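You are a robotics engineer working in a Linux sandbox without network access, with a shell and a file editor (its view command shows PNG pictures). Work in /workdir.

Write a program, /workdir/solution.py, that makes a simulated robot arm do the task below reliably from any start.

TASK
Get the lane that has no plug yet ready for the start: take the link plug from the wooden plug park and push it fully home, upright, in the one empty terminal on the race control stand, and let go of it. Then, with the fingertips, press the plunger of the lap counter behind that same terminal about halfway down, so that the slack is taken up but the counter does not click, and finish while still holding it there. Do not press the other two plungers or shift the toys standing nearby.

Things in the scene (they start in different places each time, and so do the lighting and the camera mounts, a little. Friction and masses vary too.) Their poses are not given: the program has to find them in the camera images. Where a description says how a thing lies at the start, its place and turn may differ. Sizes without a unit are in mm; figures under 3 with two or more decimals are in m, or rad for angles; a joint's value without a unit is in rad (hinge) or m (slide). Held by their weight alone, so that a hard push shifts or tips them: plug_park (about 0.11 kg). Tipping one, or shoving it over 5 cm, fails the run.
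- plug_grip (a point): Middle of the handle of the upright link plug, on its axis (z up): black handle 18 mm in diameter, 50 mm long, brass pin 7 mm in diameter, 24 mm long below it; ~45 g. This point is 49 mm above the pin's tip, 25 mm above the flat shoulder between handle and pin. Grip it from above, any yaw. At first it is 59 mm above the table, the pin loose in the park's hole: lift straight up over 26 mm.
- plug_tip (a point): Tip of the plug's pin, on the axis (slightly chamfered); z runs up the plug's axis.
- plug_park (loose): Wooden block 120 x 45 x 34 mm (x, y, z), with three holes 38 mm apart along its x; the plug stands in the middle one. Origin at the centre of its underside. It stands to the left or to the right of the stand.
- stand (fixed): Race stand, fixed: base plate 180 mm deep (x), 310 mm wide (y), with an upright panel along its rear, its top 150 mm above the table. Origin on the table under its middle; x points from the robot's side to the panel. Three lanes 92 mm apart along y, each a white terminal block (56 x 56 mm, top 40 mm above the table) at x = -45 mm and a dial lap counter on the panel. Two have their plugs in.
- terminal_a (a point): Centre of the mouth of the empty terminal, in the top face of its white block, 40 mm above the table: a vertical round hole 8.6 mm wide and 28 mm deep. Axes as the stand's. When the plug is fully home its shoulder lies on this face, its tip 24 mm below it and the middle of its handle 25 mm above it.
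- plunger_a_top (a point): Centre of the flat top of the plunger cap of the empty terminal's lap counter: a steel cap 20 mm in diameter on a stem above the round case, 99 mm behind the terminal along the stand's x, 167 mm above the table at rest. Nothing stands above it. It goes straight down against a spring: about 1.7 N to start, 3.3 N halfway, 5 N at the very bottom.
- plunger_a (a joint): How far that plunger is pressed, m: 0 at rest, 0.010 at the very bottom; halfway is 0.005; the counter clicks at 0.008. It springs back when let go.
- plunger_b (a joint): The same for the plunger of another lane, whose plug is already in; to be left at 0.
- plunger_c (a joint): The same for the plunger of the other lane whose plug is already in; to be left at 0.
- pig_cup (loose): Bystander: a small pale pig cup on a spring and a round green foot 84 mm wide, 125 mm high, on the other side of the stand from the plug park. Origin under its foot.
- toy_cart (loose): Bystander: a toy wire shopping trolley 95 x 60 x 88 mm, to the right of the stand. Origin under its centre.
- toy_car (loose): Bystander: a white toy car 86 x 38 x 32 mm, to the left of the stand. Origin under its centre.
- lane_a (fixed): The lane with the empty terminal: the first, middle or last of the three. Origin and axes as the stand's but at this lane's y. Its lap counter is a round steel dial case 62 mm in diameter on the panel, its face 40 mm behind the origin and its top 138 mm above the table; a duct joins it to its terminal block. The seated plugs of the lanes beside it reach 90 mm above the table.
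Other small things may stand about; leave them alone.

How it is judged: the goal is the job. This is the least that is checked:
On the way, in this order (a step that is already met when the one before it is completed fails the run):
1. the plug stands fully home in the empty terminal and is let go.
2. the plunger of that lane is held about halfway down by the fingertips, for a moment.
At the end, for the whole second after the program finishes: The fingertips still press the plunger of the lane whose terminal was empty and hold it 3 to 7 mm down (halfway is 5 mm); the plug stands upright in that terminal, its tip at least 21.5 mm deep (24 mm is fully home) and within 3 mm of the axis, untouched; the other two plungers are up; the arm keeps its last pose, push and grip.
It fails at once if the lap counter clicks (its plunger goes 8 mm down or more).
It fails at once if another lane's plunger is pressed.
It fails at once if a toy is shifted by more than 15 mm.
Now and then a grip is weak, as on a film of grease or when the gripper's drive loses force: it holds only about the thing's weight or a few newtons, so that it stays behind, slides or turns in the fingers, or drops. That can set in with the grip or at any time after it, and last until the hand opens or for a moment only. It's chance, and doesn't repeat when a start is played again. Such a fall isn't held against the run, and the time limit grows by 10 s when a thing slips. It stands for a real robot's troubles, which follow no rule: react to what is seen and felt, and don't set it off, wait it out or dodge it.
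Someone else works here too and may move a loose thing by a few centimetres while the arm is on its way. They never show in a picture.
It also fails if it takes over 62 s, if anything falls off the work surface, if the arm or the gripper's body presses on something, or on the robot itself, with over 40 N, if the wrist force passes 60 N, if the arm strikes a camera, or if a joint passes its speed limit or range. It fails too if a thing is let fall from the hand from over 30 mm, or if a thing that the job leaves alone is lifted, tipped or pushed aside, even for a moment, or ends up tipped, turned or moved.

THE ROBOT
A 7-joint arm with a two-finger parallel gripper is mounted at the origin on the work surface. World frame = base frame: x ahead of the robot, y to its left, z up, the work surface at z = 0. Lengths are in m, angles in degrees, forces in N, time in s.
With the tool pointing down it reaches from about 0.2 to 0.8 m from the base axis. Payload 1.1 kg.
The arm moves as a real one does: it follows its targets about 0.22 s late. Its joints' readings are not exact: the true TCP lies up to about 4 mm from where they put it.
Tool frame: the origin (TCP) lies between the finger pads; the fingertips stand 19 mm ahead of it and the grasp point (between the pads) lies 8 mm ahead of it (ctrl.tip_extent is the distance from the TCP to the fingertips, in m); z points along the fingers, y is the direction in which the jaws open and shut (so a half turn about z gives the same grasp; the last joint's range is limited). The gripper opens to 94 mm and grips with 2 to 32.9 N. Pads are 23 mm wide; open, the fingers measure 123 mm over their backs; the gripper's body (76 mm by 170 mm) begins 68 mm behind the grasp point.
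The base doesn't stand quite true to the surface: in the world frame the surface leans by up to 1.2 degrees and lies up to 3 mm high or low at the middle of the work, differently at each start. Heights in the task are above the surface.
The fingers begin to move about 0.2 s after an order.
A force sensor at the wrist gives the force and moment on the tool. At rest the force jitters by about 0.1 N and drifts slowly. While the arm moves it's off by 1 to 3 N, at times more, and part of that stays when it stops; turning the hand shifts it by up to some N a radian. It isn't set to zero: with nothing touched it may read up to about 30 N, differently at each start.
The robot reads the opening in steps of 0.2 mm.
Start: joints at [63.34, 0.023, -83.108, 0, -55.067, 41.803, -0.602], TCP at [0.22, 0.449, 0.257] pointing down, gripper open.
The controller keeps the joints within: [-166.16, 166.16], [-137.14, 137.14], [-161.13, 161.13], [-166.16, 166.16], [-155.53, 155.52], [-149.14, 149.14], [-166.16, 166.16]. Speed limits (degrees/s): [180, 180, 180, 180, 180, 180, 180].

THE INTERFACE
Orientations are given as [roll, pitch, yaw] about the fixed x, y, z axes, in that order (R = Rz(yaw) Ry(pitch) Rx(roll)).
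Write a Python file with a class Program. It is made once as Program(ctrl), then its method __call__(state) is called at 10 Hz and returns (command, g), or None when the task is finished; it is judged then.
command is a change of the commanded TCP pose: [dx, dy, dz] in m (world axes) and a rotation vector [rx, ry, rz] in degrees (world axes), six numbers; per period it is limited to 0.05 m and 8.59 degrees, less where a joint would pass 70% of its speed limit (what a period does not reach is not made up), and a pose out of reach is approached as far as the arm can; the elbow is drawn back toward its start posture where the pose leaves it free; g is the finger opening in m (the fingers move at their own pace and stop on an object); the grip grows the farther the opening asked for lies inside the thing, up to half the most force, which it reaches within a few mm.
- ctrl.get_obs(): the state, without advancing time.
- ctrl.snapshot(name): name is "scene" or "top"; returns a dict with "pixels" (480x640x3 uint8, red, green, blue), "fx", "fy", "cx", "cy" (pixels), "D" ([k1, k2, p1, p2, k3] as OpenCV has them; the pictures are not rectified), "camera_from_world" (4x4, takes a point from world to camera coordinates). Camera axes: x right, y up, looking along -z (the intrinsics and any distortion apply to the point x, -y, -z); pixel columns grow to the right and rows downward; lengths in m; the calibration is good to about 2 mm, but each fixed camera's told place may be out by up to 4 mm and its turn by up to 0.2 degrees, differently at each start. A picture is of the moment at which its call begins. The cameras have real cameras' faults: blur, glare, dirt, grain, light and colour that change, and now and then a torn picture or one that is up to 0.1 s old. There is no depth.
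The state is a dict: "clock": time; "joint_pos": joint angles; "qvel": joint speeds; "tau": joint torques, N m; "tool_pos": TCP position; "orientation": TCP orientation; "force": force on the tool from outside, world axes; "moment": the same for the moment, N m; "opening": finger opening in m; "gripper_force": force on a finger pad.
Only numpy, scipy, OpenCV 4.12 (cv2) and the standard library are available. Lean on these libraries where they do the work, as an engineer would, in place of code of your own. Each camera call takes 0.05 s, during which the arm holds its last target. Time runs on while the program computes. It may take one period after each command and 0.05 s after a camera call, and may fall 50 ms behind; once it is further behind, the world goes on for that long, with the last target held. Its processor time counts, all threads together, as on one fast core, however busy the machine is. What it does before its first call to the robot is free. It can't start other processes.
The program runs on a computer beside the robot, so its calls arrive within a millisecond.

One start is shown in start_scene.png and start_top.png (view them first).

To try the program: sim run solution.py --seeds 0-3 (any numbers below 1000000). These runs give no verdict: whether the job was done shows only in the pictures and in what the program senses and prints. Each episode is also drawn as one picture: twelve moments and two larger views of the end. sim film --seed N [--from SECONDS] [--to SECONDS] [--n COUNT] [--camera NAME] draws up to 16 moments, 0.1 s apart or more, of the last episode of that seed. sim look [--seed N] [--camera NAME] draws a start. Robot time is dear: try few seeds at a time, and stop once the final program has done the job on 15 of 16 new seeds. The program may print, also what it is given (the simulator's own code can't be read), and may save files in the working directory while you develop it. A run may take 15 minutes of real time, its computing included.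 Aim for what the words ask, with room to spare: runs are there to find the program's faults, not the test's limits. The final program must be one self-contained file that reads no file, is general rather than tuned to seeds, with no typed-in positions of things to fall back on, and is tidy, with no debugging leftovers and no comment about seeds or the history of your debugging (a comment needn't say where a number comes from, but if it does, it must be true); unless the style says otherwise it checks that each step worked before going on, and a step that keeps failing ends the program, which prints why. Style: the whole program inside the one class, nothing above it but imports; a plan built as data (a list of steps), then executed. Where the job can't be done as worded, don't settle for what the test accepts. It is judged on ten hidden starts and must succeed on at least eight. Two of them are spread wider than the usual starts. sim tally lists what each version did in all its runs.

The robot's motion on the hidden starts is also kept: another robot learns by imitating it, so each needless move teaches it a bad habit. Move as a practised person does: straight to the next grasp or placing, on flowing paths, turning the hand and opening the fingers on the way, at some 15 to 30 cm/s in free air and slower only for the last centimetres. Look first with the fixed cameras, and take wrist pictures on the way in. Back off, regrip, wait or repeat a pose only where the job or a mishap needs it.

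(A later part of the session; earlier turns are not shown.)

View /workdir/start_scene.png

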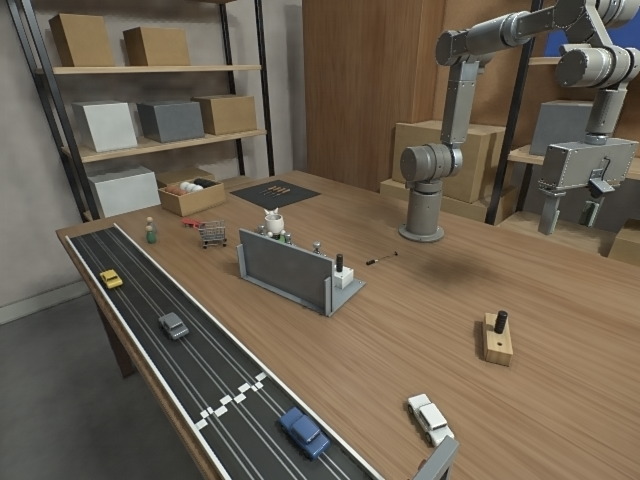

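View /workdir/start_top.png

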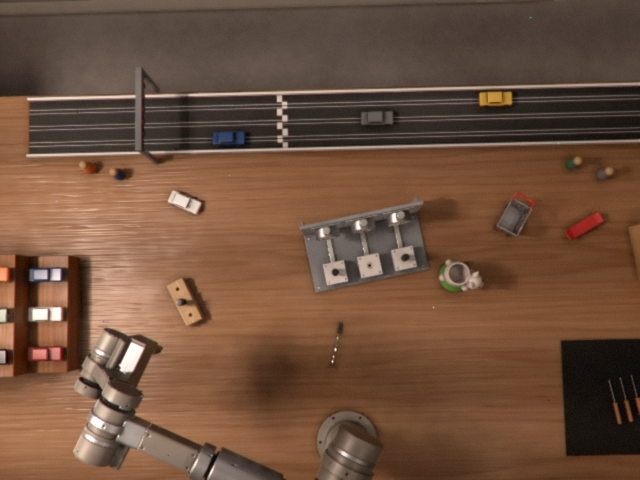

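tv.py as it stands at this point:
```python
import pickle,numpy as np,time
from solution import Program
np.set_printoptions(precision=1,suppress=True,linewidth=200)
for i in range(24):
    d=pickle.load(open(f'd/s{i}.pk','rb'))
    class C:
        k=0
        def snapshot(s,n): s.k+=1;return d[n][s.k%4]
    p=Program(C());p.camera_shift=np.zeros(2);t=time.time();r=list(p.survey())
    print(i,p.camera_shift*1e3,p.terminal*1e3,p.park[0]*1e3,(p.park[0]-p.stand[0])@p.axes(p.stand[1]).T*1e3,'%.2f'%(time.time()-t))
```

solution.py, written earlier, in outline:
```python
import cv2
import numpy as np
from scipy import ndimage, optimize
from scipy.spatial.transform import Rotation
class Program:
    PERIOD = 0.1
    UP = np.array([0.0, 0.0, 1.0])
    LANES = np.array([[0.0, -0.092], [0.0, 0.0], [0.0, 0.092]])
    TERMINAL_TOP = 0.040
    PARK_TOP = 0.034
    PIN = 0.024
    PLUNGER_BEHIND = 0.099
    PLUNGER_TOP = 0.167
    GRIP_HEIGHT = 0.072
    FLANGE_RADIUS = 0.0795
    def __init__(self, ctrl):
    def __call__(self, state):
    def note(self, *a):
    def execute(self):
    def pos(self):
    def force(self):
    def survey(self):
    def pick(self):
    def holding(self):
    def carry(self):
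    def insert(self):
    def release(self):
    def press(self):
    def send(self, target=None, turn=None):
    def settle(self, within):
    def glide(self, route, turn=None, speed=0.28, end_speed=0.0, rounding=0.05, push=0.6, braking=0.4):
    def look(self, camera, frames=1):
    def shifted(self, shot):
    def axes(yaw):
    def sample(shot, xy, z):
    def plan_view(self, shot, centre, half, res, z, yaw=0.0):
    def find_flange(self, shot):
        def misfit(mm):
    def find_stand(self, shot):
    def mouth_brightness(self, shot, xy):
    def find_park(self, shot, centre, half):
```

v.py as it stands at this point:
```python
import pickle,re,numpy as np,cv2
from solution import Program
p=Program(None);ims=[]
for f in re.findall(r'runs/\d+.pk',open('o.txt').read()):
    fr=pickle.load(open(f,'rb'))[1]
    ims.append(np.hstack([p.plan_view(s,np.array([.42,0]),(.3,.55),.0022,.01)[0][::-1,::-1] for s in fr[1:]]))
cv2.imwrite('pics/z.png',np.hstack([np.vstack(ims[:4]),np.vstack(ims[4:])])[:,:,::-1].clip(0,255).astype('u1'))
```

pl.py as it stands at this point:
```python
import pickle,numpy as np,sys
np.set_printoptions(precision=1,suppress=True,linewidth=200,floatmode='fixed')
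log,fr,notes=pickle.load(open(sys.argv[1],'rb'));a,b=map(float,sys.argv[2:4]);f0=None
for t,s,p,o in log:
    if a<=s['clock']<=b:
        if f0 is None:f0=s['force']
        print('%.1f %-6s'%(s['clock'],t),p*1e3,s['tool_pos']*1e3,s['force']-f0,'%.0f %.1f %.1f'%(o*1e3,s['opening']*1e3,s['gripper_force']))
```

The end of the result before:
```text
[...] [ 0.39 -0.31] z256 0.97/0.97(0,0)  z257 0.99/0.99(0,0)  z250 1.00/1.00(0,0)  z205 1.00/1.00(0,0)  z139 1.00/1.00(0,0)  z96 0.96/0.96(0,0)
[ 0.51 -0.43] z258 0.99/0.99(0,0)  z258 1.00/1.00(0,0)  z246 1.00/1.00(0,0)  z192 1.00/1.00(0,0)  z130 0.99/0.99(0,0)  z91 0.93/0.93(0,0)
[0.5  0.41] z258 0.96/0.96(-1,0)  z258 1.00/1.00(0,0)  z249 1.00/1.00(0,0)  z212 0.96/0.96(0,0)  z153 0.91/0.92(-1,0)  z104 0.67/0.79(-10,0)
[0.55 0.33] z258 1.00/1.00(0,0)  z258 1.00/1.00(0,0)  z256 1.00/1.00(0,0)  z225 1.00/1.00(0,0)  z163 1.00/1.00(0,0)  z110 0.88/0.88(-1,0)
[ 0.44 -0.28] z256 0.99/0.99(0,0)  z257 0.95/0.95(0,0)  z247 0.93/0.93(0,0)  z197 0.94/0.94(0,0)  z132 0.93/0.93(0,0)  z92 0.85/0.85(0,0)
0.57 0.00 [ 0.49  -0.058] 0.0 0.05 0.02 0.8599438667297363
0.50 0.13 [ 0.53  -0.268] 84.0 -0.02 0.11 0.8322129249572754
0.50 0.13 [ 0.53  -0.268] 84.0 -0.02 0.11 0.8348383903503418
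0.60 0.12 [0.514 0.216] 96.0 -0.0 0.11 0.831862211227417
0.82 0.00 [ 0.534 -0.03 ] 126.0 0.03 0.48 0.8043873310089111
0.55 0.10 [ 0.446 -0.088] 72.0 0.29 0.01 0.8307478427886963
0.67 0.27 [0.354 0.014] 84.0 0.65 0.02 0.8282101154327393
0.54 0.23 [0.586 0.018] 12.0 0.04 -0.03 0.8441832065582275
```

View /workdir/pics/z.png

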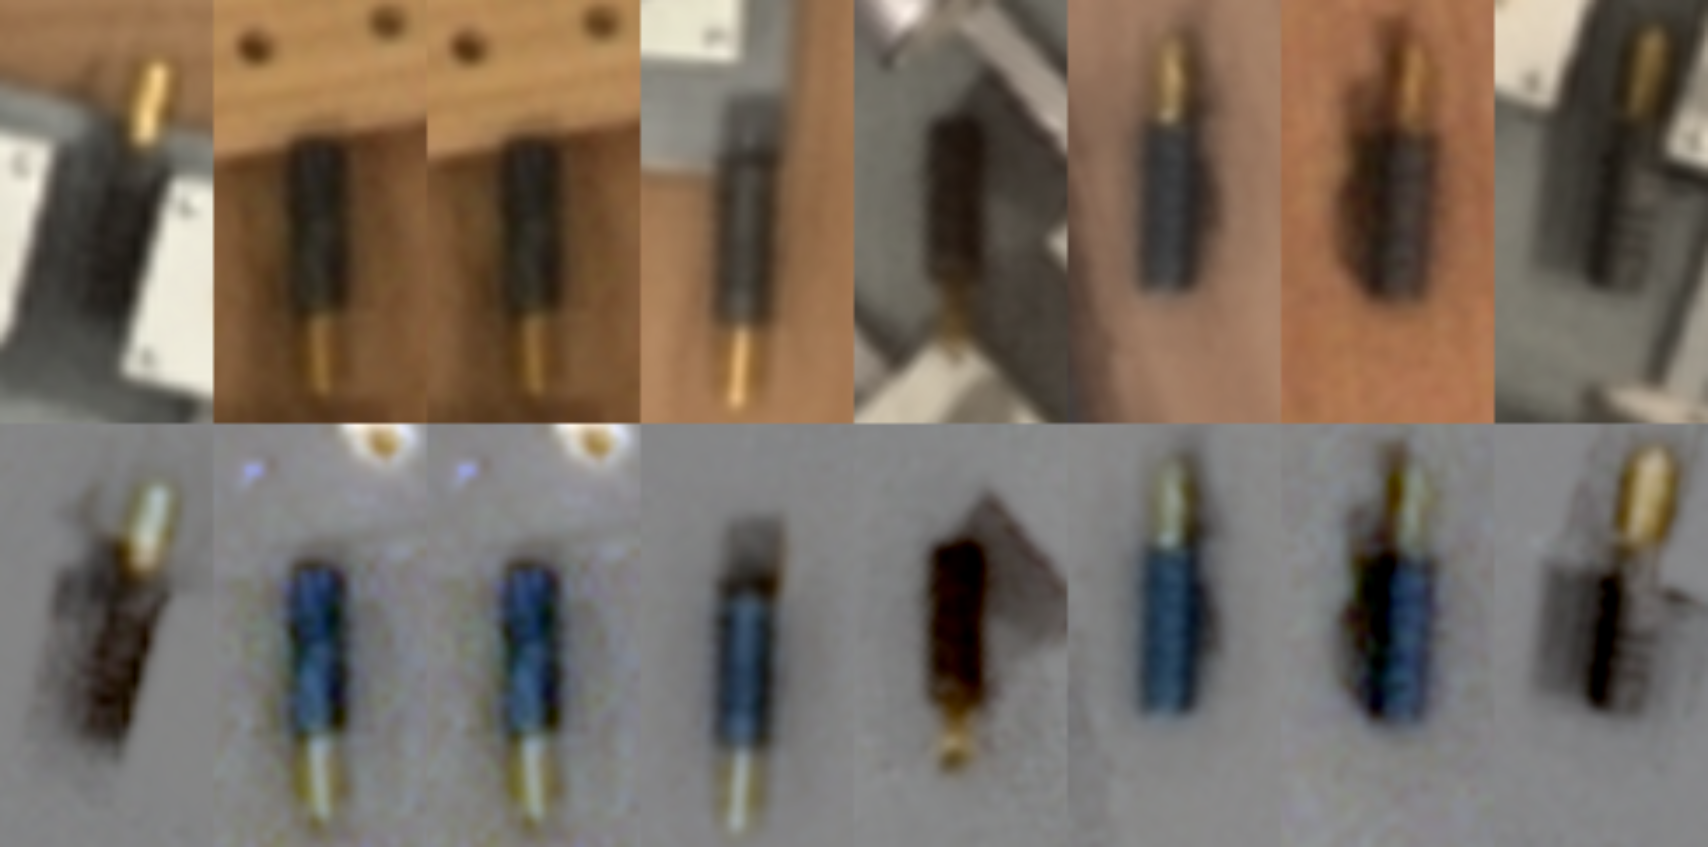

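```bash
cd /workdir; cp solution.py v1.py; cat > solution.py <<'E'
"""Plug the empty lane of the race stand, then hold its lap counter's plunger halfway down."""
from collections import Counter

import cv2
import numpy as np
from scipy import ndimage, optimize
from scipy.spatial.transform import Rotation


class Program:
    """The top camera finds the stand and the park; the force sensor guides the contacts.

    Lengths are in m, angles in rad, forces in N. The hand's orientation is a heading (its jaws
    close across it) and a tilt (the fingers point ahead along the heading when it is positive).
    A step is a generator of commands. It returns None, or (what happened, the plan to go on with).
    """

    PERIOD = 0.1
    PICTURE_TIME = 0.05
    MAX_SETBACKS = 3
    UP = np.array([0.0, 0.0, 1.0])

    # The stand's frame used here has its origin under the middle terminal.
    LANES = np.array([[0.0, -0.092], [0.0, 0.0], [0.0, 0.092]])
    TERMINAL_TOP = 0.040
    PLUNGER_BEHIND = 0.099
    PLUNGER_TOP = 0.167
    HALFWAY = 0.005
    HALFWAY_FORCE = 3.3
    PLUNGER_RATE = 330.0
    PARK_TOP = 0.034
    PARK_HOLE_PITCH = 0.038
    PIN_LENGTH = 0.024
    HANDLE_LENGTH = 0.050
    HANDLE_RADIUS = 0.009
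    FLANGE_RADIUS = 0.0795
    TABLE_LEAN = np.radians(1.2)

    GRIP_HEIGHT = 0.072
    CRUISE_HEIGHT = 0.26
    SLANT = np.pi / 4
    WIDE, AJAR, SHUT = 0.08, 0.04, 0.0
    WEAK_GRIP = 4.0

    def __init__(self, ctrl):
        cv2.setNumThreads(1)
        self.ctrl = ctrl
        deliver = [self.carry, self.insert, self.release, self.press]
        self.plans = {
            "start": [self.survey, self.reach, self.grip, *deliver],
            "unseen": [self.step_back, self.survey, self.reach, self.grip, *deliver],
            "lost": [self.step_back, self.locate],
            "parked": [self.reach, self.grip, *deliver],
            "regrip": [self.grip, *deliver],
            "fallen": [self.lay_out, self.pick_up, *deliver],
            "seated": [self.press],
            "stuck": [self.release, self.press],
            "stop": [],
        }
        self.camera_shift = None
        self.pause = 0.0
        self.speed = 0.0
        self.bias = np.zeros(3)
        self.commands = self.execute()

    def __call__(self, state):
        self.state = state
        self.pos, self.force = np.array(state["tool_pos"]), np.array(state["force"])
        return next(self.commands, None)

    def execute(self):
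        self.target = self.pos
        self.heading = self.wrap(np.radians(self.state["orientation"][2]) + np.pi)
        self.tilt = 0.0
        self.opening = self.state["opening"]
        setbacks = Counter()
        todo = list(self.plans["start"])
        while todo:
            self.step = todo.pop(0)
            outcome = yield from self.step()
            if outcome:
                name, (reason, plan) = self.step.__name__, outcome
                setbacks[name] += 1
                print(f"{name}: {reason}")
                if plan == "stop" or (setbacks[name] > self.MAX_SETBACKS and plan != "seated") or setbacks["press"] > 2:
                    print(f"Giving up at '{name}'.")
                    return
                todo = list(self.plans[plan])
        print("The plug is home and the plunger is held halfway.")

    # ------------------------------------------------------------------ steps

    def survey(self):
        """Find the stand, its empty terminal and the park."""
        shot = self.first_top = self.look("top", steady=True)
        if self.camera_shift is None:
            self.camera_shift = self.find_flange(shot)
        self.stand = self.find_stand(shot)
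        if self.stand is None:
            return "the stand is not to be seen", "unseen"
        mouths = self.stand[0] + self.LANES @ self.axes(self.stand[1])
        light = np.array([self.centre_light(shot, xy, self.stand[1], self.TERMINAL_TOP) for xy in mouths])
        if light.max() - np.median(light) < 0.1:
            return "no terminal looks empty", "unseen"
        self.terminal = mouths[light.argmax()]
        self.plugged_light = (light.max() + np.median(light)) / 2
        self.park = self.find_park(shot)
        if self.park is None:
            return "the park is not to be seen", "unseen"
        self.parked_light = self.centre_light(shot, *self.park, self.PARK_TOP) + 0.15
        self.park_view = self.view_of_park(shot, self.park)
        yield from ()

    def reach(self):
        """Bring the open jaws down around the parked plug, watching that it stays where it was."""
        self.opening = self.WIDE
        looks = [0.11, 0.18, 0.26]
        moved = True
        while moved:
            xy, moved, checked = self.park[0], False, False
            side_view = self.view_of_plug(self.look("scene"))
            heading = self.free_heading([*xy, self.GRIP_HEIGHT - 0.01], self.stand[1], np.pi / 2)
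            if heading is None:
                return "there is no room for the hand at the park", "stop"
            route = [[*xy, self.target[2]], [*xy, self.GRIP_HEIGHT]]
            for command in self.glide(route, heading, 0.0, rounding=0.11, braking=0.25):
                yield command
                if looks and np.linalg.norm(self.pos[:2] - xy) < looks[-1]:
                    looks.pop()
                    moved = self.follow_park()
                    if moved:
                        break
                if self.pos[2] > 0.17:
                    free = self.force[2]
                elif not checked:
                    checked = True
                    if all(self.likeness(side_view, self.view_of_plug(self.look("scene"))) < 0.8 for _ in range(2)):
                        return "the plug is no longer where it was", "lost"
                elif self.force[2] - free > 8:
                    return "a finger came down on something", "lost"

    def grip(self):
        """Close on the handle and draw the pin straight out of the park."""
        if not (yield from self.close()):
            return "the jaws closed on no plug", "lost"
        self.bias = self.pos - self.target
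        self.held = dict(tilt=0.0, tip=(self.PARK_TOP - self.PIN_LENGTH - self.pos[2]) * self.UP,
                         table=0.0, spread=0.002, doubt=0.005)
        foot = self.target
        outward = np.r_[foot[:2], 0] / np.linalg.norm(foot[:2])
        # The joints stick as they reverse, which pulls the hand inward: lead it outward meanwhile.
        for rise, lead in ((0.003, 0.0015), (0.007, 0.0025), (0.012, 0.0025), (0.019, 0.0015), (0.028, 0.001)):
            yield self.send(foot + rise * self.UP + lead * outward)
            if self.state["gripper_force"] < self.WEAK_GRIP:
                self.opening = self.AJAR
                yield self.send(foot)
                yield from self.settle()
                return "the grip is weak", "regrip"

    def carry(self):
        """Take the plug to just above the empty terminal, upright."""
        held = self.held
        self.mouth = np.array([*self.terminal, self.TERMINAL_TOP + held["table"]])
        heading = self.free_heading(self.mouth - self.PIN_LENGTH * self.UP, self.stand[1], np.pi / 6, held["tilt"], held["tip"])
        if heading is None:
            return "there is no room for the hand at the terminal", "stop"
        self.mouth[:2] -= held["tip"][:2] @ self.axes(heading)
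        self.mouth[2] -= held["tip"][2]
        self.doubt = held["doubt"] + self.TABLE_LEAN * np.linalg.norm(self.terminal - self.pos[:2])
        way = np.linspace(self.pos[:2], self.terminal, 40)
        tallest = max(self.heights(way + side).max() for side in ([0.035, 0], [0, 0], [-0.035, 0]))
        high = self.CRUISE_HEIGHT if held["tilt"] else max(tallest, 0.07) + 0.035 - held["tip"][2]
        goal = self.mouth - self.bias
        route = [[*self.target[:2], high], [*goal[:2], high], goal + (self.doubt + 0.002) * self.UP]
        for command in self.glide(route, heading, held["tilt"], rounding=0.06, end_speed=0.015, braking=0.25):
            yield command
            if not self.holding():
                return "the plug slipped out of the fingers", "lost"
            if self.pos[2] > self.mouth[2] + 0.05 or self.target[2] > self.pos[2]:
                free = self.force[2]
            elif self.force[2] - free > 6 and np.linalg.norm(self.pos[:2] - self.mouth[:2]) < 0.02:
                yield self.send([*goal[:2], self.pos[2] + 0.012])
                yield from self.settle()
                break

    def insert(self):
        """Push the plug home. Where the pin lands beside the hole, try the likeliest other place."""
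        offsets = np.stack(np.mgrid[-24:25, -24:25], -1) * 0.0005
        spread = np.linalg.norm(offsets, axis=-1) / self.held["spread"]
        odds = np.exp(-spread ** 2 / 2) + 0.02 * np.exp(-spread ** 2 / 12)
        inside = self.mouth[2] - self.doubt
        for _ in range(12):
            first, last, zero = yield from self.feel_way_in(inside)
            if not self.holding():
                return "the plug slipped out of the fingers", "lost"
            if last is None:
                return "the plug met no stop", "lost"
            if last[2] < inside or abs(first[2] - last[2] - self.PIN_LENGTH + 0.002) < 0.003:
                return None
            caught = 1 / (1 + (np.linalg.norm(self.mouth[:2] + offsets - last[:2], axis=-1) / 0.0022) ** 8)
            odds *= 1 - 0.95 * caught
            best = np.unravel_index(ndimage.gaussian_filter(odds, 2.6).argmax(), odds.shape)
            stop = self.pos
            inside = stop[2] - 0.008
            if (yield from self.hop(self.mouth[:2] + offsets[best], zero)):
                yield self.send([*(stop - self.bias)[:2], self.target[2]])
                yield from self.settle()
                inside = np.inf
        return "the hole was not found", "stop"

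    def release(self):
        self.opening = self.AJAR + 0.005
        rest = [*self.target[:2], self.pos[2] - self.bias[2]]
        for _ in range(10):
            yield self.send(rest)
            if self.state["opening"] > 0.024:
                return None
        return "the jaws did not open", "stuck"

    def press(self):
        """Feel for the plunger's cap with the closed fingertips and take it halfway down."""
        cap = self.terminal + self.PLUNGER_BEHIND * self.axes(self.stand[1])[0]
        rest = self.PLUNGER_TOP + self.ctrl.tip_extent
        high = max(rest + 0.035, self.target[2])
        route = [[*self.target[:2], high], [*cap, high], [*cap, rest + 0.013]]
        for command in self.glide(route, self.stand[1], 0.0, speed=0.22, end_speed=0.01, braking=0.25):
            if self.pos[2] > 0.125:
                self.opening = self.SHUT
            yield command
        touch = yield from self.feel_down(rest - 0.014, 0.01, 1.0)
        if touch is None:
            return "the plunger was not felt", "seated"
        top, zero = touch
        goal = top - self.HALFWAY
        for _ in range(3):
            yield self.send([*cap, goal - self.bias[2]])
            forces = []
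            while len(forces) < 6 or (abs(self.pos[2] - goal) > 0.0004 and len(forces) < 15):
                yield self.send()
                forces.append(self.force[2] - zero)
            load = np.mean(forces[-3:])
            if abs(load - self.HALFWAY_FORCE) < 0.6:
                return None
            if not 1.2 < load < 6:
                break
            goal = self.pos[2] + np.clip((load - self.HALFWAY_FORCE) / self.PLUNGER_RATE, -0.002, 0.002)
        return "the plunger does not push back as it should", "seated"

    # ------------------------------------------------------------------ steps after a mishap

    def step_back(self):
        """Draw the hand up and in, out of the top camera's way."""
        self.opening = self.WIDE if self.pos[2] > 0.11 else max(self.opening, self.AJAR)
        xy = self.target[:2]
        route = [[*xy, self.CRUISE_HEIGHT], [*(0.23 * xy / np.linalg.norm(xy)), self.CRUISE_HEIGHT]]
        yield from self.glide(route, self.stand_heading_near(xy), 0.0, rounding=0.08)
        yield self.send()

    def locate(self):
        """See where the plug is now."""
        yield self.send()
        shot = self.look("top", steady=True)
        if self.centre_light(shot, self.terminal, self.stand[1], self.TERMINAL_TOP) < self.plugged_light:
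            self.fallen = self.find_fallen(shot)
            if self.fallen is None:
                return "the plug stands in the terminal", "seated"
        park = self.find_park(shot)
        self.park = park or self.park
        if park and self.centre_light(shot, *park, self.PARK_TOP) < self.parked_light:
            self.park_view = self.view_of_park(shot, park)
            return "the plug stands in the park", "parked"
        self.fallen = self.find_fallen(shot)
        if self.fallen is None:
            return "the plug is not to be seen", "lost"
        self.clutter = self.find_clutter(shot)
        return "the plug has fallen over", "fallen"

    def lay_out(self):
        """Unless it lies so already, lay the plug in an open place with its pin toward the robot."""
        xy, heading = self.fallen
        azimuth = np.arctan2(xy[1], xy[0])
        if abs(self.wrap(heading - azimuth)) < 0.6 and self.room_to_pick_up(xy, heading):
            return None
        limit = np.radians(160)
        heading = azimuth + np.clip(self.wrap(heading - azimuth), -limit, limit)
        places = [(radius * self.axes(angle)[0], angle)
                  for radius in np.arange(0.3, 0.52, 0.03) for angle in np.radians(np.arange(-60, 61, 4))]
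        places.sort(key=lambda place: np.linalg.norm(place[0] - xy))
        place = next((place for place in places if self.room_to_pick_up(*place)), None)
        if place is None or not self.fits([*xy, 0.012 + self.ctrl.tip_extent], heading, 0.0):
            return "the plug lies where the hand cannot get at it", "stop"
        self.opening = self.AJAR
        low = self.ctrl.tip_extent + 0.016
        yield from self.glide([[*xy, self.target[2]], [*xy, low]], heading, rounding=0.08, end_speed=0.012, braking=0.25)
        if not (yield from self.touch_table(self.ctrl.tip_extent)) or not (yield from self.close()):
            return "the lying plug was missed", "lost"
        route = [[*xy, self.CRUISE_HEIGHT - 0.03], [*place[0], self.CRUISE_HEIGHT - 0.03], [*place[0], low]]
        for command in self.glide(route, place[1], rounding=0.08, end_speed=0.012, braking=0.25):
            yield command
            if not self.holding():
                return "the plug slipped out of the fingers", "lost"
        if not (yield from self.touch_table(self.ctrl.tip_extent)) or not self.holding():
            return "the plug was not laid down", "lost"
        self.fallen = place
        if (yield from self.release()):
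            return "the jaws did not open", "lost"

    def pick_up(self):
        """Grip the lying plug aslant, so that a quarter turn of the hand stands it upright."""
        xy, heading = self.fallen
        self.opening = self.AJAR
        ahead, corner = self.axes(heading)[0], self.finger_corner()
        at = xy + (0.005 - corner[0]) * ahead
        above = max(self.target[2], self.pos[2] + 0.03, 0.08)
        route = [[*self.target[:2], above], [*at, above], [*at, 0.016 - corner[2]]]
        yield from self.glide(route, heading, -self.SLANT, end_speed=0.012, braking=0.25)
        if not (yield from self.touch_table(-corner[2])) or not (yield from self.close()):
            return "the lying plug was missed", "lost"
        pin_tip = np.array([corner[0] - 0.005 - self.HANDLE_LENGTH / 2 - self.PIN_LENGTH, 0, corner[2] + self.HANDLE_RADIUS])
        self.held = dict(tilt=self.SLANT, tip=Rotation.from_euler("y", -2 * self.SLANT).apply(pin_tip),
                         table=self.pos[2] + corner[2], spread=0.003, doubt=0.008)
        yield from self.glide([self.target + 0.04 * self.UP], end_speed=0.1, push=0.3)

    # ------------------------------------------------------------------ touch

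    def holding(self):
        return abs(self.state["opening"] - 2 * self.HANDLE_RADIUS) < 0.004

    def close(self):
        """Close the jaws; tell whether the handle is between them."""
        self.opening = self.SHUT
        for _ in range(15):
            yield self.send()
            if self.state["gripper_force"] > 1.5 and self.state["opening"] < 0.022:
                break
        yield self.send()
        return self.holding()

    def feel_down(self, lowest, speed, threshold):
        """Creep down until something pushes back; give its height and the force's zero, or None."""
        forces = []
        while self.pos[2] > lowest:
            before = self.pos[2]
            yield self.send(self.target - speed * self.PERIOD * self.UP)
            if len(forces) >= 3 and before - self.pos[2] < 3 * speed * self.PERIOD:
                zero = np.median(forces[-5:])
                if self.force[2] - zero > threshold:
                    return (before + self.pos[2]) / 2, zero
            forces.append(self.force[2])
        return None

    def touch_table(self, reach):
        """Rest the fingertips, which lie `reach` below the TCP, lightly on the table."""
        touch = yield from self.feel_down(reach - 0.018, 0.012, 2.0)
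        if touch:
            yield self.send([*self.target[:2], touch[0] + 0.001 - self.bias[2]])
        return touch is not None

    def feel_way_in(self, inside):
        """Lower the plug, giving way to the chamfer, until it stops or slides up in the fingers.

        Gives the TCP where the plug first touched, the TCP where the load that stopped it began
        (None if nothing did), and the force's zero. Below the height `inside` the pin is in the hole.
        """
        aim = self.target[:2]
        free = []
        first = last = zero = None
        stalled = 0
        while self.pos[2] > self.mouth[2] - self.PIN_LENGTH - self.doubt - 0.004 and self.holding():
            before = self.pos[2]
            step = -0.0015 * self.UP
            if len(free) < 3:
                free.append(self.force)
            else:
                zero = np.median(free[-6:], 0) if first is None else zero
                force = self.force - zero
                side = np.linalg.norm(force[:2])
                load = force[2] - 0.5 * side
                if load > 0.8:
                    last = self.pos if last is None else last
                    if first is None and load > 2:
                        first = last
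                    if last[2] - self.pos[2] > 0.006 or stalled >= 5 or (last[2] < inside and load > 4):
                        return (last if first is None else first), last, zero
                else:
                    last = None
                    free.append(self.force)
                if side > 0.7 + 0.25 * force[2] and side > 0.7:
                    shift = self.target[:2] + force[:2] * min(0.00025, 0.0006 / side) - aim
                    step[:2] = aim + shift * min(1, 0.002 / np.linalg.norm(shift)) - self.target[:2]
                if load > 2:
                    lead = self.pos[2] - self.bias[2] - self.target[2]
                    step[2] = max(np.clip((force[2] - 9) * 0.0002, -0.0015, 0.001), lead - 0.0035)
            yield self.send(self.target + step)
            stalled = stalled + 1 if last is not None and before - self.pos[2] < 0.0002 else 0
        return first, None, zero

    def hop(self, xy, zero):
        """Lift the pin a little and shift it; tell whether a wall held it back, as in the hole."""
        high = self.pos[2] + 0.010 - self.bias[2]
        clear = self.pos[2] + 0.002
        yield self.send([*self.target[:2], high - 0.002])
        yield self.send([*self.target[:2], high])
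        held_back = 0
        for _ in range(6):
            yield self.send([*(xy + 0.5 * (xy - self.pos[:2]) - self.bias[:2]), high])
            held_back += self.pos[2] > clear and np.linalg.norm((self.force - zero)[:2]) > 1.5
        yield self.send([*(xy - self.bias[:2]), high - 0.004])
        return held_back >= 2

    # ------------------------------------------------------------------ motion

    @staticmethod
    def wrap(angle):
        return (angle + np.pi) % (2 * np.pi) - np.pi

    @staticmethod
    def axes(yaw):
        """Rows: the x and y axes of a frame turned by `yaw`."""
        return np.array([[np.cos(yaw), np.sin(yaw)], [-np.sin(yaw), np.cos(yaw)]])

    @staticmethod
    def turn(heading, tilt):
        return Rotation.from_euler("yz", [-tilt, heading])

    def stand_heading_near(self, xy):
        """The present heading, unwound to within a quarter turn of the arm's own direction."""
        azimuth = np.arctan2(xy[1], xy[0])
        return azimuth + np.clip(self.heading - azimuth, -np.pi / 2, np.pi / 2)

    def send(self, target=None, heading=None, tilt=None):
        """The command that moves the arm's target to a pose; what is not given stays."""
        before, turned = self.target, self.turn(self.heading, self.tilt)
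        self.target = before if target is None else np.array(target, float)
        self.heading = self.heading if heading is None else heading
        self.tilt = self.tilt if tilt is None else tilt
        self.speed = np.linalg.norm(self.target - before) / (self.PERIOD + self.pause)
        self.pause = 0.0
        swing = (self.turn(self.heading, self.tilt) * turned.inv()).as_rotvec(degrees=True)
        return np.r_[self.target - before, swing], self.opening

    def settle(self):
        for tick in range(10):
            yield self.send()
            if tick >= 2 and np.linalg.norm(self.pos - self.bias - self.target) < 0.002:
                return

    def glide(self, route, heading=None, tilt=None, speed=0.28, end_speed=0.0, rounding=0.05, push=0.6, braking=0.4):
        """Follow a route with rounded corners, turning the hand on the way."""
        corners = np.array([self.target, *route], float)
        t = np.linspace(0, 1, 16)[:, None]
        path = [corners[:1]]
        for i in range(1, len(corners) - 1):
            legs = [(corners[j] - corners[i], 1.0 if j in (0, len(corners) - 1) else 0.5) for j in (i - 1, i + 1)]
            back, on = (leg * min(share, rounding / (np.linalg.norm(leg) + 1e-9)) for leg, share in legs)
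            path.append(corners[i] + (1 - t) ** 2 * back + t ** 2 * on)
        path = np.vstack([*path, corners[-1:]])
        along = np.r_[0, np.cumsum(np.linalg.norm(np.diff(path, axis=0), axis=1))]
        start = np.array([self.heading, self.tilt])
        swing = np.array([self.heading if heading is None else heading, self.tilt if tilt is None else tilt]) - start
        margin = min(0.06, along[-1] / 5)
        turn_from = margin if self.target[2] < 0.15 else 0.0
        turn_over = along[-1] - margin - turn_from
        speed = min(speed, 0.8 * turn_over / (np.linalg.norm(swing) + 1e-6))
        done, pace = 0.0, self.speed
        while done < along[-1]:
            dt = self.PERIOD + min(self.pause, self.PICTURE_TIME)
            slowing = np.sqrt(end_speed ** 2 + 2 * braking * (along[-1] - done) + (braking * dt / 2) ** 2) - braking * dt / 2
            pace = min(speed, pace + push * self.PERIOD, max(slowing, 0.008))
            done = min(done + pace * dt, along[-1])
            u = np.clip((done - turn_from) / turn_over, 0, 1)
            yield self.send([np.interp(done, along, c) for c in path.T], *(start + swing * u * u * (3 - 2 * u)))

    # ------------------------------------------------------------------ room for the hand

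    def heights(self, xy):
        """How high the stand, the park and any clutter seen so far reach at these points."""
        x, y = np.moveaxis((xy - self.stand[0]) @ self.axes(self.stand[1]).T, -1, 0)
        across = np.abs(y[..., None] - self.LANES[:, 1]).min(-1)
        in_park = np.abs((xy - self.park[0]) @ self.axes(self.park[1]).T) < [0.064, 0.026]
        parts = [
            (0.15, (abs(x - 0.13) < 0.025) & (abs(y) < 0.165)),
            (self.PLUNGER_TOP, (abs(x - 0.105) < 0.027) & (across < 0.037)),
            (0.09, (np.hypot(x, across) < 0.015) & (np.linalg.norm(xy - self.terminal, axis=-1) > 0.04)),
            (self.TERMINAL_TOP, (abs(x) < 0.032) & (across < 0.032)),
            (0.025, (abs(x - 0.06) < 0.04) & (across < 0.012)),
            (0.008, (abs(x - 0.045) < 0.094) & (abs(y) < 0.159)),
            (self.PARK_TOP, in_park.all(-1)),
        ]
        tallest = np.max([height * where for height, where in parts], 0)
        if self.clutter is not None:
            tops, corner, res = self.clutter
            cells = np.moveaxis((xy - corner) / res, -1, 0)
            tallest = np.maximum(tallest, ndimage.map_coordinates(tops, cells, order=0))
        return tallest

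    def fits(self, tcp, heading, tilt):
        """Whether the hand, jaws ajar, clears everything at this pose."""
        boxes = [  # ahead, across and up from the TCP, with the fingers pointing down
            ((-0.012, 0.012), (0.02, 0.035), (-self.ctrl.tip_extent, 0.06)),
            ((-0.012, 0.012), (-0.035, -0.02), (-self.ctrl.tip_extent, 0.06)),
            ((-0.038, 0.038), (-0.085, 0.085), (0.06, 0.16)),
            ((0.038, 0.058), (-0.02, 0.02), (0.06, 0.1)),
            ((-0.06, 0.06), (-0.07, 0.07), (0.22, 0.34)),
        ]
        points = np.vstack([np.mgrid[tuple(slice(a, b, 1j * (2 + int((b - a) / 0.02))) for a, b in box)].reshape(3, -1).T
                            for box in boxes])
        points = self.turn(heading, tilt).apply(points) + tcp
        return bool(np.all(self.heights(points[:, :2]) <= np.maximum(points[:, 2], 0)))

    def free_heading(self, point, wanted, leeway, tilt=0.0, tip=np.zeros(3)):
        """The heading nearest to `wanted` at which the hand fits with `tip` at `point`, or None."""
        for change in sorted(np.linspace(-leeway, leeway, 13), key=abs):
            if self.fits(point - self.turn(wanted + change, 0).apply(tip), wanted + change, tilt):
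                return wanted + change
        return None

    def finger_corner(self):
        """The fingertips' lowest edge, from the TCP, with the hand slanted to pick up a lying plug."""
        return self.turn(0, -self.SLANT).apply([0.0115, 0, -self.ctrl.tip_extent])

    def room_to_pick_up(self, xy, heading):
        pin = xy - np.outer([0.02, 0.04, 0.06], self.axes(heading)[0])
        return (0.28 < np.linalg.norm(xy) < 0.54 and not self.heights(pin).any()
                and self.fits([*xy, 0.021], heading, -self.SLANT) and self.fits([*xy, 0.018], heading, 0.0))

    # ------------------------------------------------------------------ pictures

    def look(self, camera, steady=False):
        """A picture; a steady one is the median of three, which is rid of tears and some grain."""
        shots = [self.ctrl.snapshot(camera) for _ in range(3 if steady else 1)]
        self.pause += self.PICTURE_TIME * len(shots)
        pixels = shots[0]["pixels"]
        if steady:
            a, b, c = (shot["pixels"] for shot in shots)
            pixels = np.maximum(np.minimum(a, b), np.minimum(np.maximum(a, b), c))
        return dict(shots[0], pixels=pixels.astype("f4"), camera=camera)

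    def sample(self, shot, xy, z):
        """The colours seen at a 2D array of world points."""
        if shot["camera"] == "top" and self.camera_shift is not None:
            xy = xy + self.camera_shift
        pose = np.asarray(shot["camera_from_world"])
        p = xy @ pose[:3, :2].T + np.multiply.outer(z, pose[:3, 2]) + pose[:3, 3]
        x, y = -p[..., 0] / p[..., 2], p[..., 1] / p[..., 2]
        k1, k2, p1, p2, k3 = shot["D"]
        r = x * x + y * y
        k = 1 + r * (k1 + r * (k2 + r * k3))
        u = shot["fx"] * (x * k + 2 * p1 * x * y + p2 * (r + 2 * x * x)) + shot["cx"]
        v = shot["fy"] * (y * k + p1 * (r + 2 * y * y) + 2 * p2 * x * y) + shot["cy"]
        return cv2.remap(shot["pixels"], u.astype("f4"), v.astype("f4"), cv2.INTER_CUBIC,
                         borderMode=cv2.BORDER_REPLICATE).clip(0)

    def plan_view(self, shot, centre, half, res, z, yaw=0.0):
        """The picture redrawn to scale on the level plane at `z`, and each of its cells' world xy."""
        n, m = np.round(np.array(half) / res).astype(int)
        grid = np.stack(np.mgrid[-n:n + 1, -m:m + 1], -1) * res @ self.axes(yaw) + centre
        return self.sample(shot, grid, z), grid

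    @staticmethod
    def woodiness(view):
        return (view[..., 0] - view[..., 2]) / (view.sum(-1) + 24)

    @staticmethod
    def likeness(view, other):
        """The best correlation of `other` with `view` over shifts of up to one cell."""
        return cv2.matchTemplate(other, view[1:-1, 1:-1], cv2.TM_CCOEFF_NORMED).max()

    @staticmethod
    def peak(score, grid, yaw):
        cell = np.unravel_index(score.argmax(), score.shape)
        return score[cell], tuple(grid[cell]), yaw

    def find_flange(self, shot):
        """Where the top camera sees the robot's round base flange, which truly is at the origin."""
        res, half = 0.001, 0.1
        wood = self.woodiness(self.plan_view(shot, np.zeros(2), (half, half), res, 0.012)[0])
        slopes = [ndimage.gaussian_filter(wood, 1.5, order=order) for order in ((1, 0), (0, 1))]
        angles = np.radians(np.arange(-50, 115, 3))
        outward = np.array([np.cos(angles), np.sin(angles)])

        def misfit(mm):
            rim = (outward * self.FLANGE_RADIUS + half + mm[:, None] * 1e-3) / res
            slope = sum(n * ndimage.map_coordinates(s, rim, order=1) for n, s in zip(outward, slopes))
            return -np.sqrt(slope.clip(0)).mean()

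        return optimize.brute(misfit, [slice(-12, 13, 2)] * 2) * 1e-3

    def find_stand(self, shot):
        """The middle terminal's xy and the stand's yaw, from the three white squares; or None."""
        res = 0.004
        view, grid = self.plan_view(shot, np.array([0.5, 0.0]), (0.3, 0.45), res, self.TERMINAL_TOP)
        white = view.min(2)
        cells = np.stack(np.mgrid[-38:39, -38:39], -1) * res
        found = []
        for yaw in np.radians(np.arange(-48, 49, 4)):
            x, y = np.moveaxis(cells @ self.axes(yaw).T, -1, 0)
            y = np.abs(y[..., None] - self.LANES[:, 1]).min(-1)
            out = np.maximum(np.abs(x), y)
            face = (out < 0.026) & (np.hypot(x, y) > 0.014)
            border = (out > 0.031) & (out < 0.042)
            kernel = (face / face.sum() - border / border.sum()).astype("f4")
            found.append(self.peak(cv2.filter2D(white, -1, kernel), grid, yaw))
        _, centre, yaw = max(found)
        # Refine on two short stretches of each of the twelve edges.
        normals = np.array([[1, 0], [0, 1], [-1, 0], [0, -1]] * 6, float)
        tangents = normals @ self.axes(np.pi / 2)
        edges = np.repeat(self.LANES, 8, 0) + 0.028 * normals + np.tile(np.repeat([-0.015, 0.015], 4), 3)[:, None] * tangents
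        across = np.arange(-28, 29) * 0.00025
        strips = edges[:, None] + across[:, None] * normals[:, None]
        model = np.c_[normals, edges[:, 0] * normals[:, 1] - edges[:, 1] * normals[:, 0], np.ones(len(edges))]
        for _ in range(3):
            profiles = sum(self.sample(shot, (strips + d * tangents[:, None]) @ self.axes(yaw) + centre, self.TERMINAL_TOP).mean(2)
                           for d in np.linspace(-0.007, 0.007, 5))
            offsets = across[ndimage.gaussian_filter1d(profiles, 4, order=1).argmin(1)]
            fit = optimize.least_squares(lambda p: model @ p - offsets, np.zeros(4), loss="soft_l1", f_scale=0.0004)
            centre, yaw = centre + fit.x[:2] @ self.axes(yaw), yaw + fit.x[2]
        return (centre, yaw) if np.median(np.abs(fit.fun)) < 0.001 else None

    def centre_light(self, shot, xy, yaw, z):
        """How light a hole's place is against the face around it: low with a plug standing in it."""
        view = self.plan_view(shot, xy, (0.02, 0.02), 0.002, z, yaw)[0].mean(2)
        return view[6:15, 6:15].mean() / np.percentile(view, 75)

    def find_park(self, shot, centre=(0.47, 0.0), half=(0.28, 0.6)):
        """The park's xy and yaw, from its two outer holes with something dark between; or None."""
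        res = 0.002
        view, grid = self.plan_view(shot, np.array(centre), half, res, self.PARK_TOP)
        shade = np.log(cv2.GaussianBlur(view[..., :2].mean(2), (0, 0), 0.8) + 8)

        def seen_at(image, offset):
            move = np.float32([[1, 0, -offset[1] / res], [0, 1, -offset[0] / res]])
            return cv2.warpAffine(image, move, image.shape[::-1], borderMode=cv2.BORDER_REPLICATE)

        around = np.min([seen_at(shade, 0.009 * self.axes(angle)[0]) for angle in np.arange(8) * np.pi / 4], 0)
        hole = ndimage.maximum_filter(around - shade, 3)
        hole[self.on_stand(grid, 0.005)] = 0
        middle = cv2.morphologyEx(shade, cv2.MORPH_BLACKHAT, cv2.getStructuringElement(cv2.MORPH_ELLIPSE, (15, 15)))
        found = []
        for yaw in np.radians(np.arange(-90, 90, 4)):
            arm = self.PARK_HOLE_PITCH * self.axes(yaw)[0]
            score = np.minimum(np.minimum(seen_at(hole, arm), seen_at(hole, -arm)), middle)
            found.append(self.peak(cv2.blur(score, (3, 3)), grid, yaw))
        score, centre, yaw = max(found)
        holes = []
        for side in (1, -1):
            near = centre + side * self.PARK_HOLE_PITCH * self.axes(yaw)[0]
            view, grid = self.plan_view(shot, near, (0.016, 0.016), 0.0005, self.PARK_TOP, yaw)
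            spot = ndimage.gaussian_laplace(np.log(view[..., :2].mean(2) + 8), 6)
            holes.append(self.peak(spot[22:-22, 22:-22], grid[22:-22, 22:-22], yaw)[1])
        span = np.subtract(*holes)
        if score < 0.15 or abs(np.linalg.norm(span) - 2 * self.PARK_HOLE_PITCH) > 0.003:
            return None
        return np.mean(holes, 0), np.arctan2(span[1], span[0])

    def on_stand(self, xy, margin):
        local = (xy - self.stand[0]) @ self.axes(self.stand[1]).T - [0.045, 0]
        return (np.abs(local) < [0.09 + margin, 0.155 + margin]).all(-1)

    def view_of_park(self, shot, park):
        return self.plan_view(shot, park[0], (0.054, 0.018), 0.002, self.PARK_TOP, park[1])[0].mean(2)

    def follow_park(self):
        """Look from above whether the park has been moved; if so take its new place and say so."""
        for _ in range(2):
            shot = self.look("top")
            park = self.find_park(shot, self.park[0], (0.13, 0.13))
            if park is None or np.linalg.norm(park[0] - self.park[0]) < 0.003:
                return False
            view = self.view_of_park(shot, park)
            if max(self.likeness(self.park_view, view), self.likeness(self.park_view, view[::-1, ::-1].copy())) < 0.7:
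                return False
        self.park, self.park_view = park, view
        return True

    def view_of_plug(self, shot):
        """The parked plug as the scene camera sees it from the side."""
        sight = self.park[0] - np.linalg.inv(shot["camera_from_world"])[:2, 3]
        sideways = self.axes(np.arctan2(sight[1], sight[0]))[1]
        z, s = np.mgrid[0.018:0.094:0.002, -0.024:0.025:0.002]
        return cv2.GaussianBlur(self.sample(shot, self.park[0] + s[..., None] * sideways, z).mean(2), (0, 0), 1)

    def find_fallen(self, shot):
        """The middle of a lying plug's handle and the heading from its pin to its handle; or None.

        Against the first picture, the handle shows as a new dark grey bar and the pin as a yellow one.
        """
        def changes(centre, half, res, yaw=0.0):
            (then, _), (now, grid) = (self.plan_view(s, centre, half, res, self.HANDLE_RADIUS, yaw) for s in (self.first_top, shot))
            change = np.log((now + 8) / (then + 8))
            return change - np.median(change[::3, ::3], (0, 1)), now, grid

        def strip(image, x, y, length, width):
            mask = (np.abs(x) < length / 2) & (np.abs(y) < width / 2)
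            return cv2.filter2D(image, -1, (mask / mask.sum()).astype("f4"))

        res = 0.003
        change, now, grid = changes(np.array([0.49, 0.0]), (0.24, 0.6), res)
        darker = -change.mean(2)
        dark = cv2.blur(now.mean(2), (5, 5)) < 0.8 * np.median(now.mean(2))
        cells = np.stack(np.mgrid[-12:13, -12:13], -1) * res
        found = []
        for yaw in np.radians(np.arange(0, 180, 10)):
            x, y = np.moveaxis(cells @ self.axes(yaw).T, -1, 0)
            flanks = np.maximum(*(strip(darker, x, y - side, self.HANDLE_LENGTH, 0.008) for side in (0.016, -0.016)))
            found.append(self.peak((strip(darker, x, y, self.HANDLE_LENGTH, 0.014) - flanks) * dark, grid, yaw))
        score, centre, yaw = max(found)
        if score < 0.3:
            return None
        res = 0.001
        found = []
        for heading in yaw + np.radians(np.r_[-15:16:2.5, 165:196:2.5]):
            red, green, blue = np.moveaxis(changes(np.array(centre), (0.07, 0.03), res, heading)[0], -1, 0)
            grid = self.plan_view(shot, np.array(centre), (0.07, 0.03), res, 0.0, heading)[1]
            x, y = np.mgrid[-50:51, -10:11] * res
            score = (strip(blue - 1.3 * red, x, y, self.HANDLE_LENGTH, 0.017)
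                     + 0.5 * strip(2 * green - blue, x + 0.037, y, self.PIN_LENGTH, 0.007))
            found.append(self.peak(score[55:-55, 20:-20], grid[55:-55, 20:-20], heading))
        _, centre, heading = max(found)
        return np.array(centre), heading

    def find_clutter(self, shot):
        """A height map of what is neither table, stand nor plug; anything broad is taken to be tall."""
        res = 0.004
        view, grid = self.plan_view(shot, np.array([0.47, 0.0]), (0.33, 0.7), res, 0.02)
        first = self.sample(self.first_top, grid, 0.02)
        things = ~self.on_stand(grid, 0.035)
        for picture in (view, first):
            wood = cv2.blur(self.woodiness(picture), (3, 3))
            things &= wood < 0.55 * np.median(wood)
        broad = ndimage.binary_opening(ndimage.binary_fill_holes(things), iterations=4)
        tops = np.maximum(0.02 * ndimage.binary_dilation(things, iterations=2), 0.2 * ndimage.binary_dilation(broad, iterations=6))
        return tops, grid[0, 0], res
E
sed -i 's/        self.camera_shift = None/        self.camera_shift = self.clutter = None/' solution.py
cat > mk.py <<'E'
import sys
extra=open(sys.argv[1]).read() if len(sys.argv)>1 else ''
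open('dev.py','w').write(open('solution.py').read()+'''
import pickle,time,os,random
np.set_printoptions(precision=1,suppress=True,linewidth=200)
Base=Program
class Program(Base):
    def __init__(s,c):
        Base.__init__(s,c);s.log=[];s.frames=[];s.name='runs/%d_%d.pk'%(time.time()%1e5,os.getpid());s.was=None;s.line=[]
    def feel_way_in(s,inside):
        aim=s.target[:2]+s.bias[:2]-s.mouth[:2]
        r=yield from Base.feel_way_in(s,inside)
        print(' %.1f aim'%s.state['clock'],aim*1e3,'first/last',*[None if a is None else (a-s.mouth)*1e3 for a in r[:2]],'F',s.force-r[2],'doubt %.0f'%(s.doubt*1e3))
        return r
    def feel_down(s,*a):
        r=yield from Base.feel_down(s,*a);s.fd=r
        return r
    def locate(s):
        r=yield from Base.locate(s)
        print('  fallen',getattr(s,'fallen',None) and (s.fallen[0]*1e3,np.degrees(s.fallen[1]).round()))
        return r
    def __call__(s,st):
        r=Base.__call__(s,st)
        n=s.step.__name__
        if n!=s.was: s.line.append('%s %.1f'%(n,st['clock']));s.was=n
        s.log.append((n,st,s.target.copy(),s.opening,s.heading,s.tilt))
        if r is None and n=='press' and s.fd: print(' cap %.1f depth %.1f force %.1f'%((s.fd[0]-.186)*1e3,(s.fd[0]-s.pos[2])*1e3,s.force[2]-s.fd[1]))
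        if r is None or 61.5<st['clock']<61.62: pickle.dump((s.log,s.frames,0),open(s.name,'wb'));print(' ',s.name,', '.join(s.line))
        return r
'''+extra)
E
sed -i 's/for t,s,p,o in log/for t,s,p,o,*_ in log/' pl.py
cat > tv.py <<'E'
import pickle,numpy as np,time,re
from solution import Program
np.set_printoptions(precision=1,suppress=True,linewidth=200)
for i in range(24):
    d=pickle.load(open(f'd/s{i}.pk','rb'))
    class C:
        k=0;tip_extent=.019
        def snapshot(s,n): s.k+=1;return d[n][s.k%4]
    p=Program(C());t=time.time();g=p.survey()
    try: next(g)
    except StopIteration as e: r=e.value
    t1=time.time()
    h=p.free_heading([*p.park[0],.062],p.stand[1],np.pi/2);t2=time.time()
    p.clutter=None;h2=p.free_heading(np.r_[p.terminal,.016],p.stand[1],np.pi/6,0,np.array([0,0,-.063]))
    print(i,r,p.park[0]*1e3,'%.2f %.2f'%(p.plugged_light,p.parked_light),np.degrees([h-p.stand[1],h2-p.stand[1]]),'%.2f %.3f'%(t1-t,t2-t1))
for f in re.findall(r'runs/\d+.pk',open('drops.txt').read()):
    fr=pickle.load(open(f,'rb'))[1];a,b=[dict(x,camera='top') for x in fr[:2]]
    p=Program(C());p.camera_shift=a['shift'];p.first_top=a;p.stand=p.find_stand(a);t=time.time();r=p.find_fallen(b);t=time.time()-t
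    p.park=p.find_park(b)
    print(r[0]*1e3,np.degrees(r[1]).round(),'%.2f'%t,p.find_fallen(dict(a)),'park light %.2f %.2f'%(p.centre_light(a,*p.find_park(a),.034),p.centre_light(b,*p.park,.034)))
E
python3 tv.py
```

```text
0 None [451.3 278.4] 0.65 0.80 [0. 0.] 0.21 0.001
1 None [419.8 257.8] 0.66 0.62 [0. 0.] 0.20 0.001
2 None [ 503.7 -315.3] 0.60 0.68 [0. 0.] 0.20 0.001
3 None [480.2 418.5] 0.59 0.50 [0. 0.] 0.20 0.001
4 None [390.4 298.8] 0.60 0.51 [0. 0.] 0.20 0.001
5 None [ 337.8 -358.8] 0.64 0.69 [0. 0.] 0.20 0.001
6 None [ 479.8 -269.2] 0.61 0.76 [0. 0.] 0.19 0.001
7 None [466.9 419.2] 0.62 0.48 [0. 0.] 0.19 0.001
8 None [ 508.6 -434.4] 0.60 0.69 [0. 0.] 0.19 0.001
9 None [510.7 215.2] 0.67 0.65 [0. 0.] 0.18 0.001
10 None [ 322.1 -322.7] 0.64 0.71 [0. 0.] 0.18 0.001
11 None [443.8 429.5] 0.77 0.76 [0. 0.] 0.18 0.001
12 None [382.6 381.2] 0.58 0.53 [0. 0.] 0.18 0.001
13 None [ 462.4 -423.2] 0.58 0.67 [0. 0.] 0.18 0.001
14 None [ 348.8 -261.2] 0.60 0.72 [0. 0.] 0.18 0.001
15 None [ 322.8 -280.2] 0.60 0.65 [0. 0.] 0.18 0.001
16 None [ 453.5 -301.7] 0.60 0.64 [0. 0.] 0.18 0.001
17 None [ 374.8 -409.1] 0.62 0.69 [0. 0.] 0.18 0.001
18 None [ 359.6 -344.7] 0.67 0.77 [0. 0.] 0.18 0.001
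19 None [ 386.4 -305.6] 0.59 0.66 [0. 0.] 0.18 0.001
20 None [ 509.9 -429.2] 0.61 0.66 [0. 0.] 0.18 0.001
21 None [502.  406.2] 0.57 0.51 [0. 0.] 0.18 0.001
22 None [ 436.6 -281.1] 0.61 0.69 [0. 0.] 0.18 0.001
23 None [554.7 328.6] 0.59 0.56 [0. 0.] 0.19 0.001
[494.6 -55.1] -15.0 0.24 None park light 0.65 0.90
[ 532.1 -263. ] 265.0 0.25 None park light 0.53 0.87
[ 532.1 -263. ] 265.0 0.24 None park light 0.53 0.87
[514.1 226. ] 275.0 0.27 None park light 0.35 0.86
[530.7 -50.5] 110.0 0.26 None park light 0.37 0.85
[447.2 -89.6] 72.0 0.24 None park light 0.55 0.86
[351.7  19.9] 250.0 0.26 None park light 0.61 0.85
[582.1  19.3] -5.0 0.24 None park light 0.33 0.83
```

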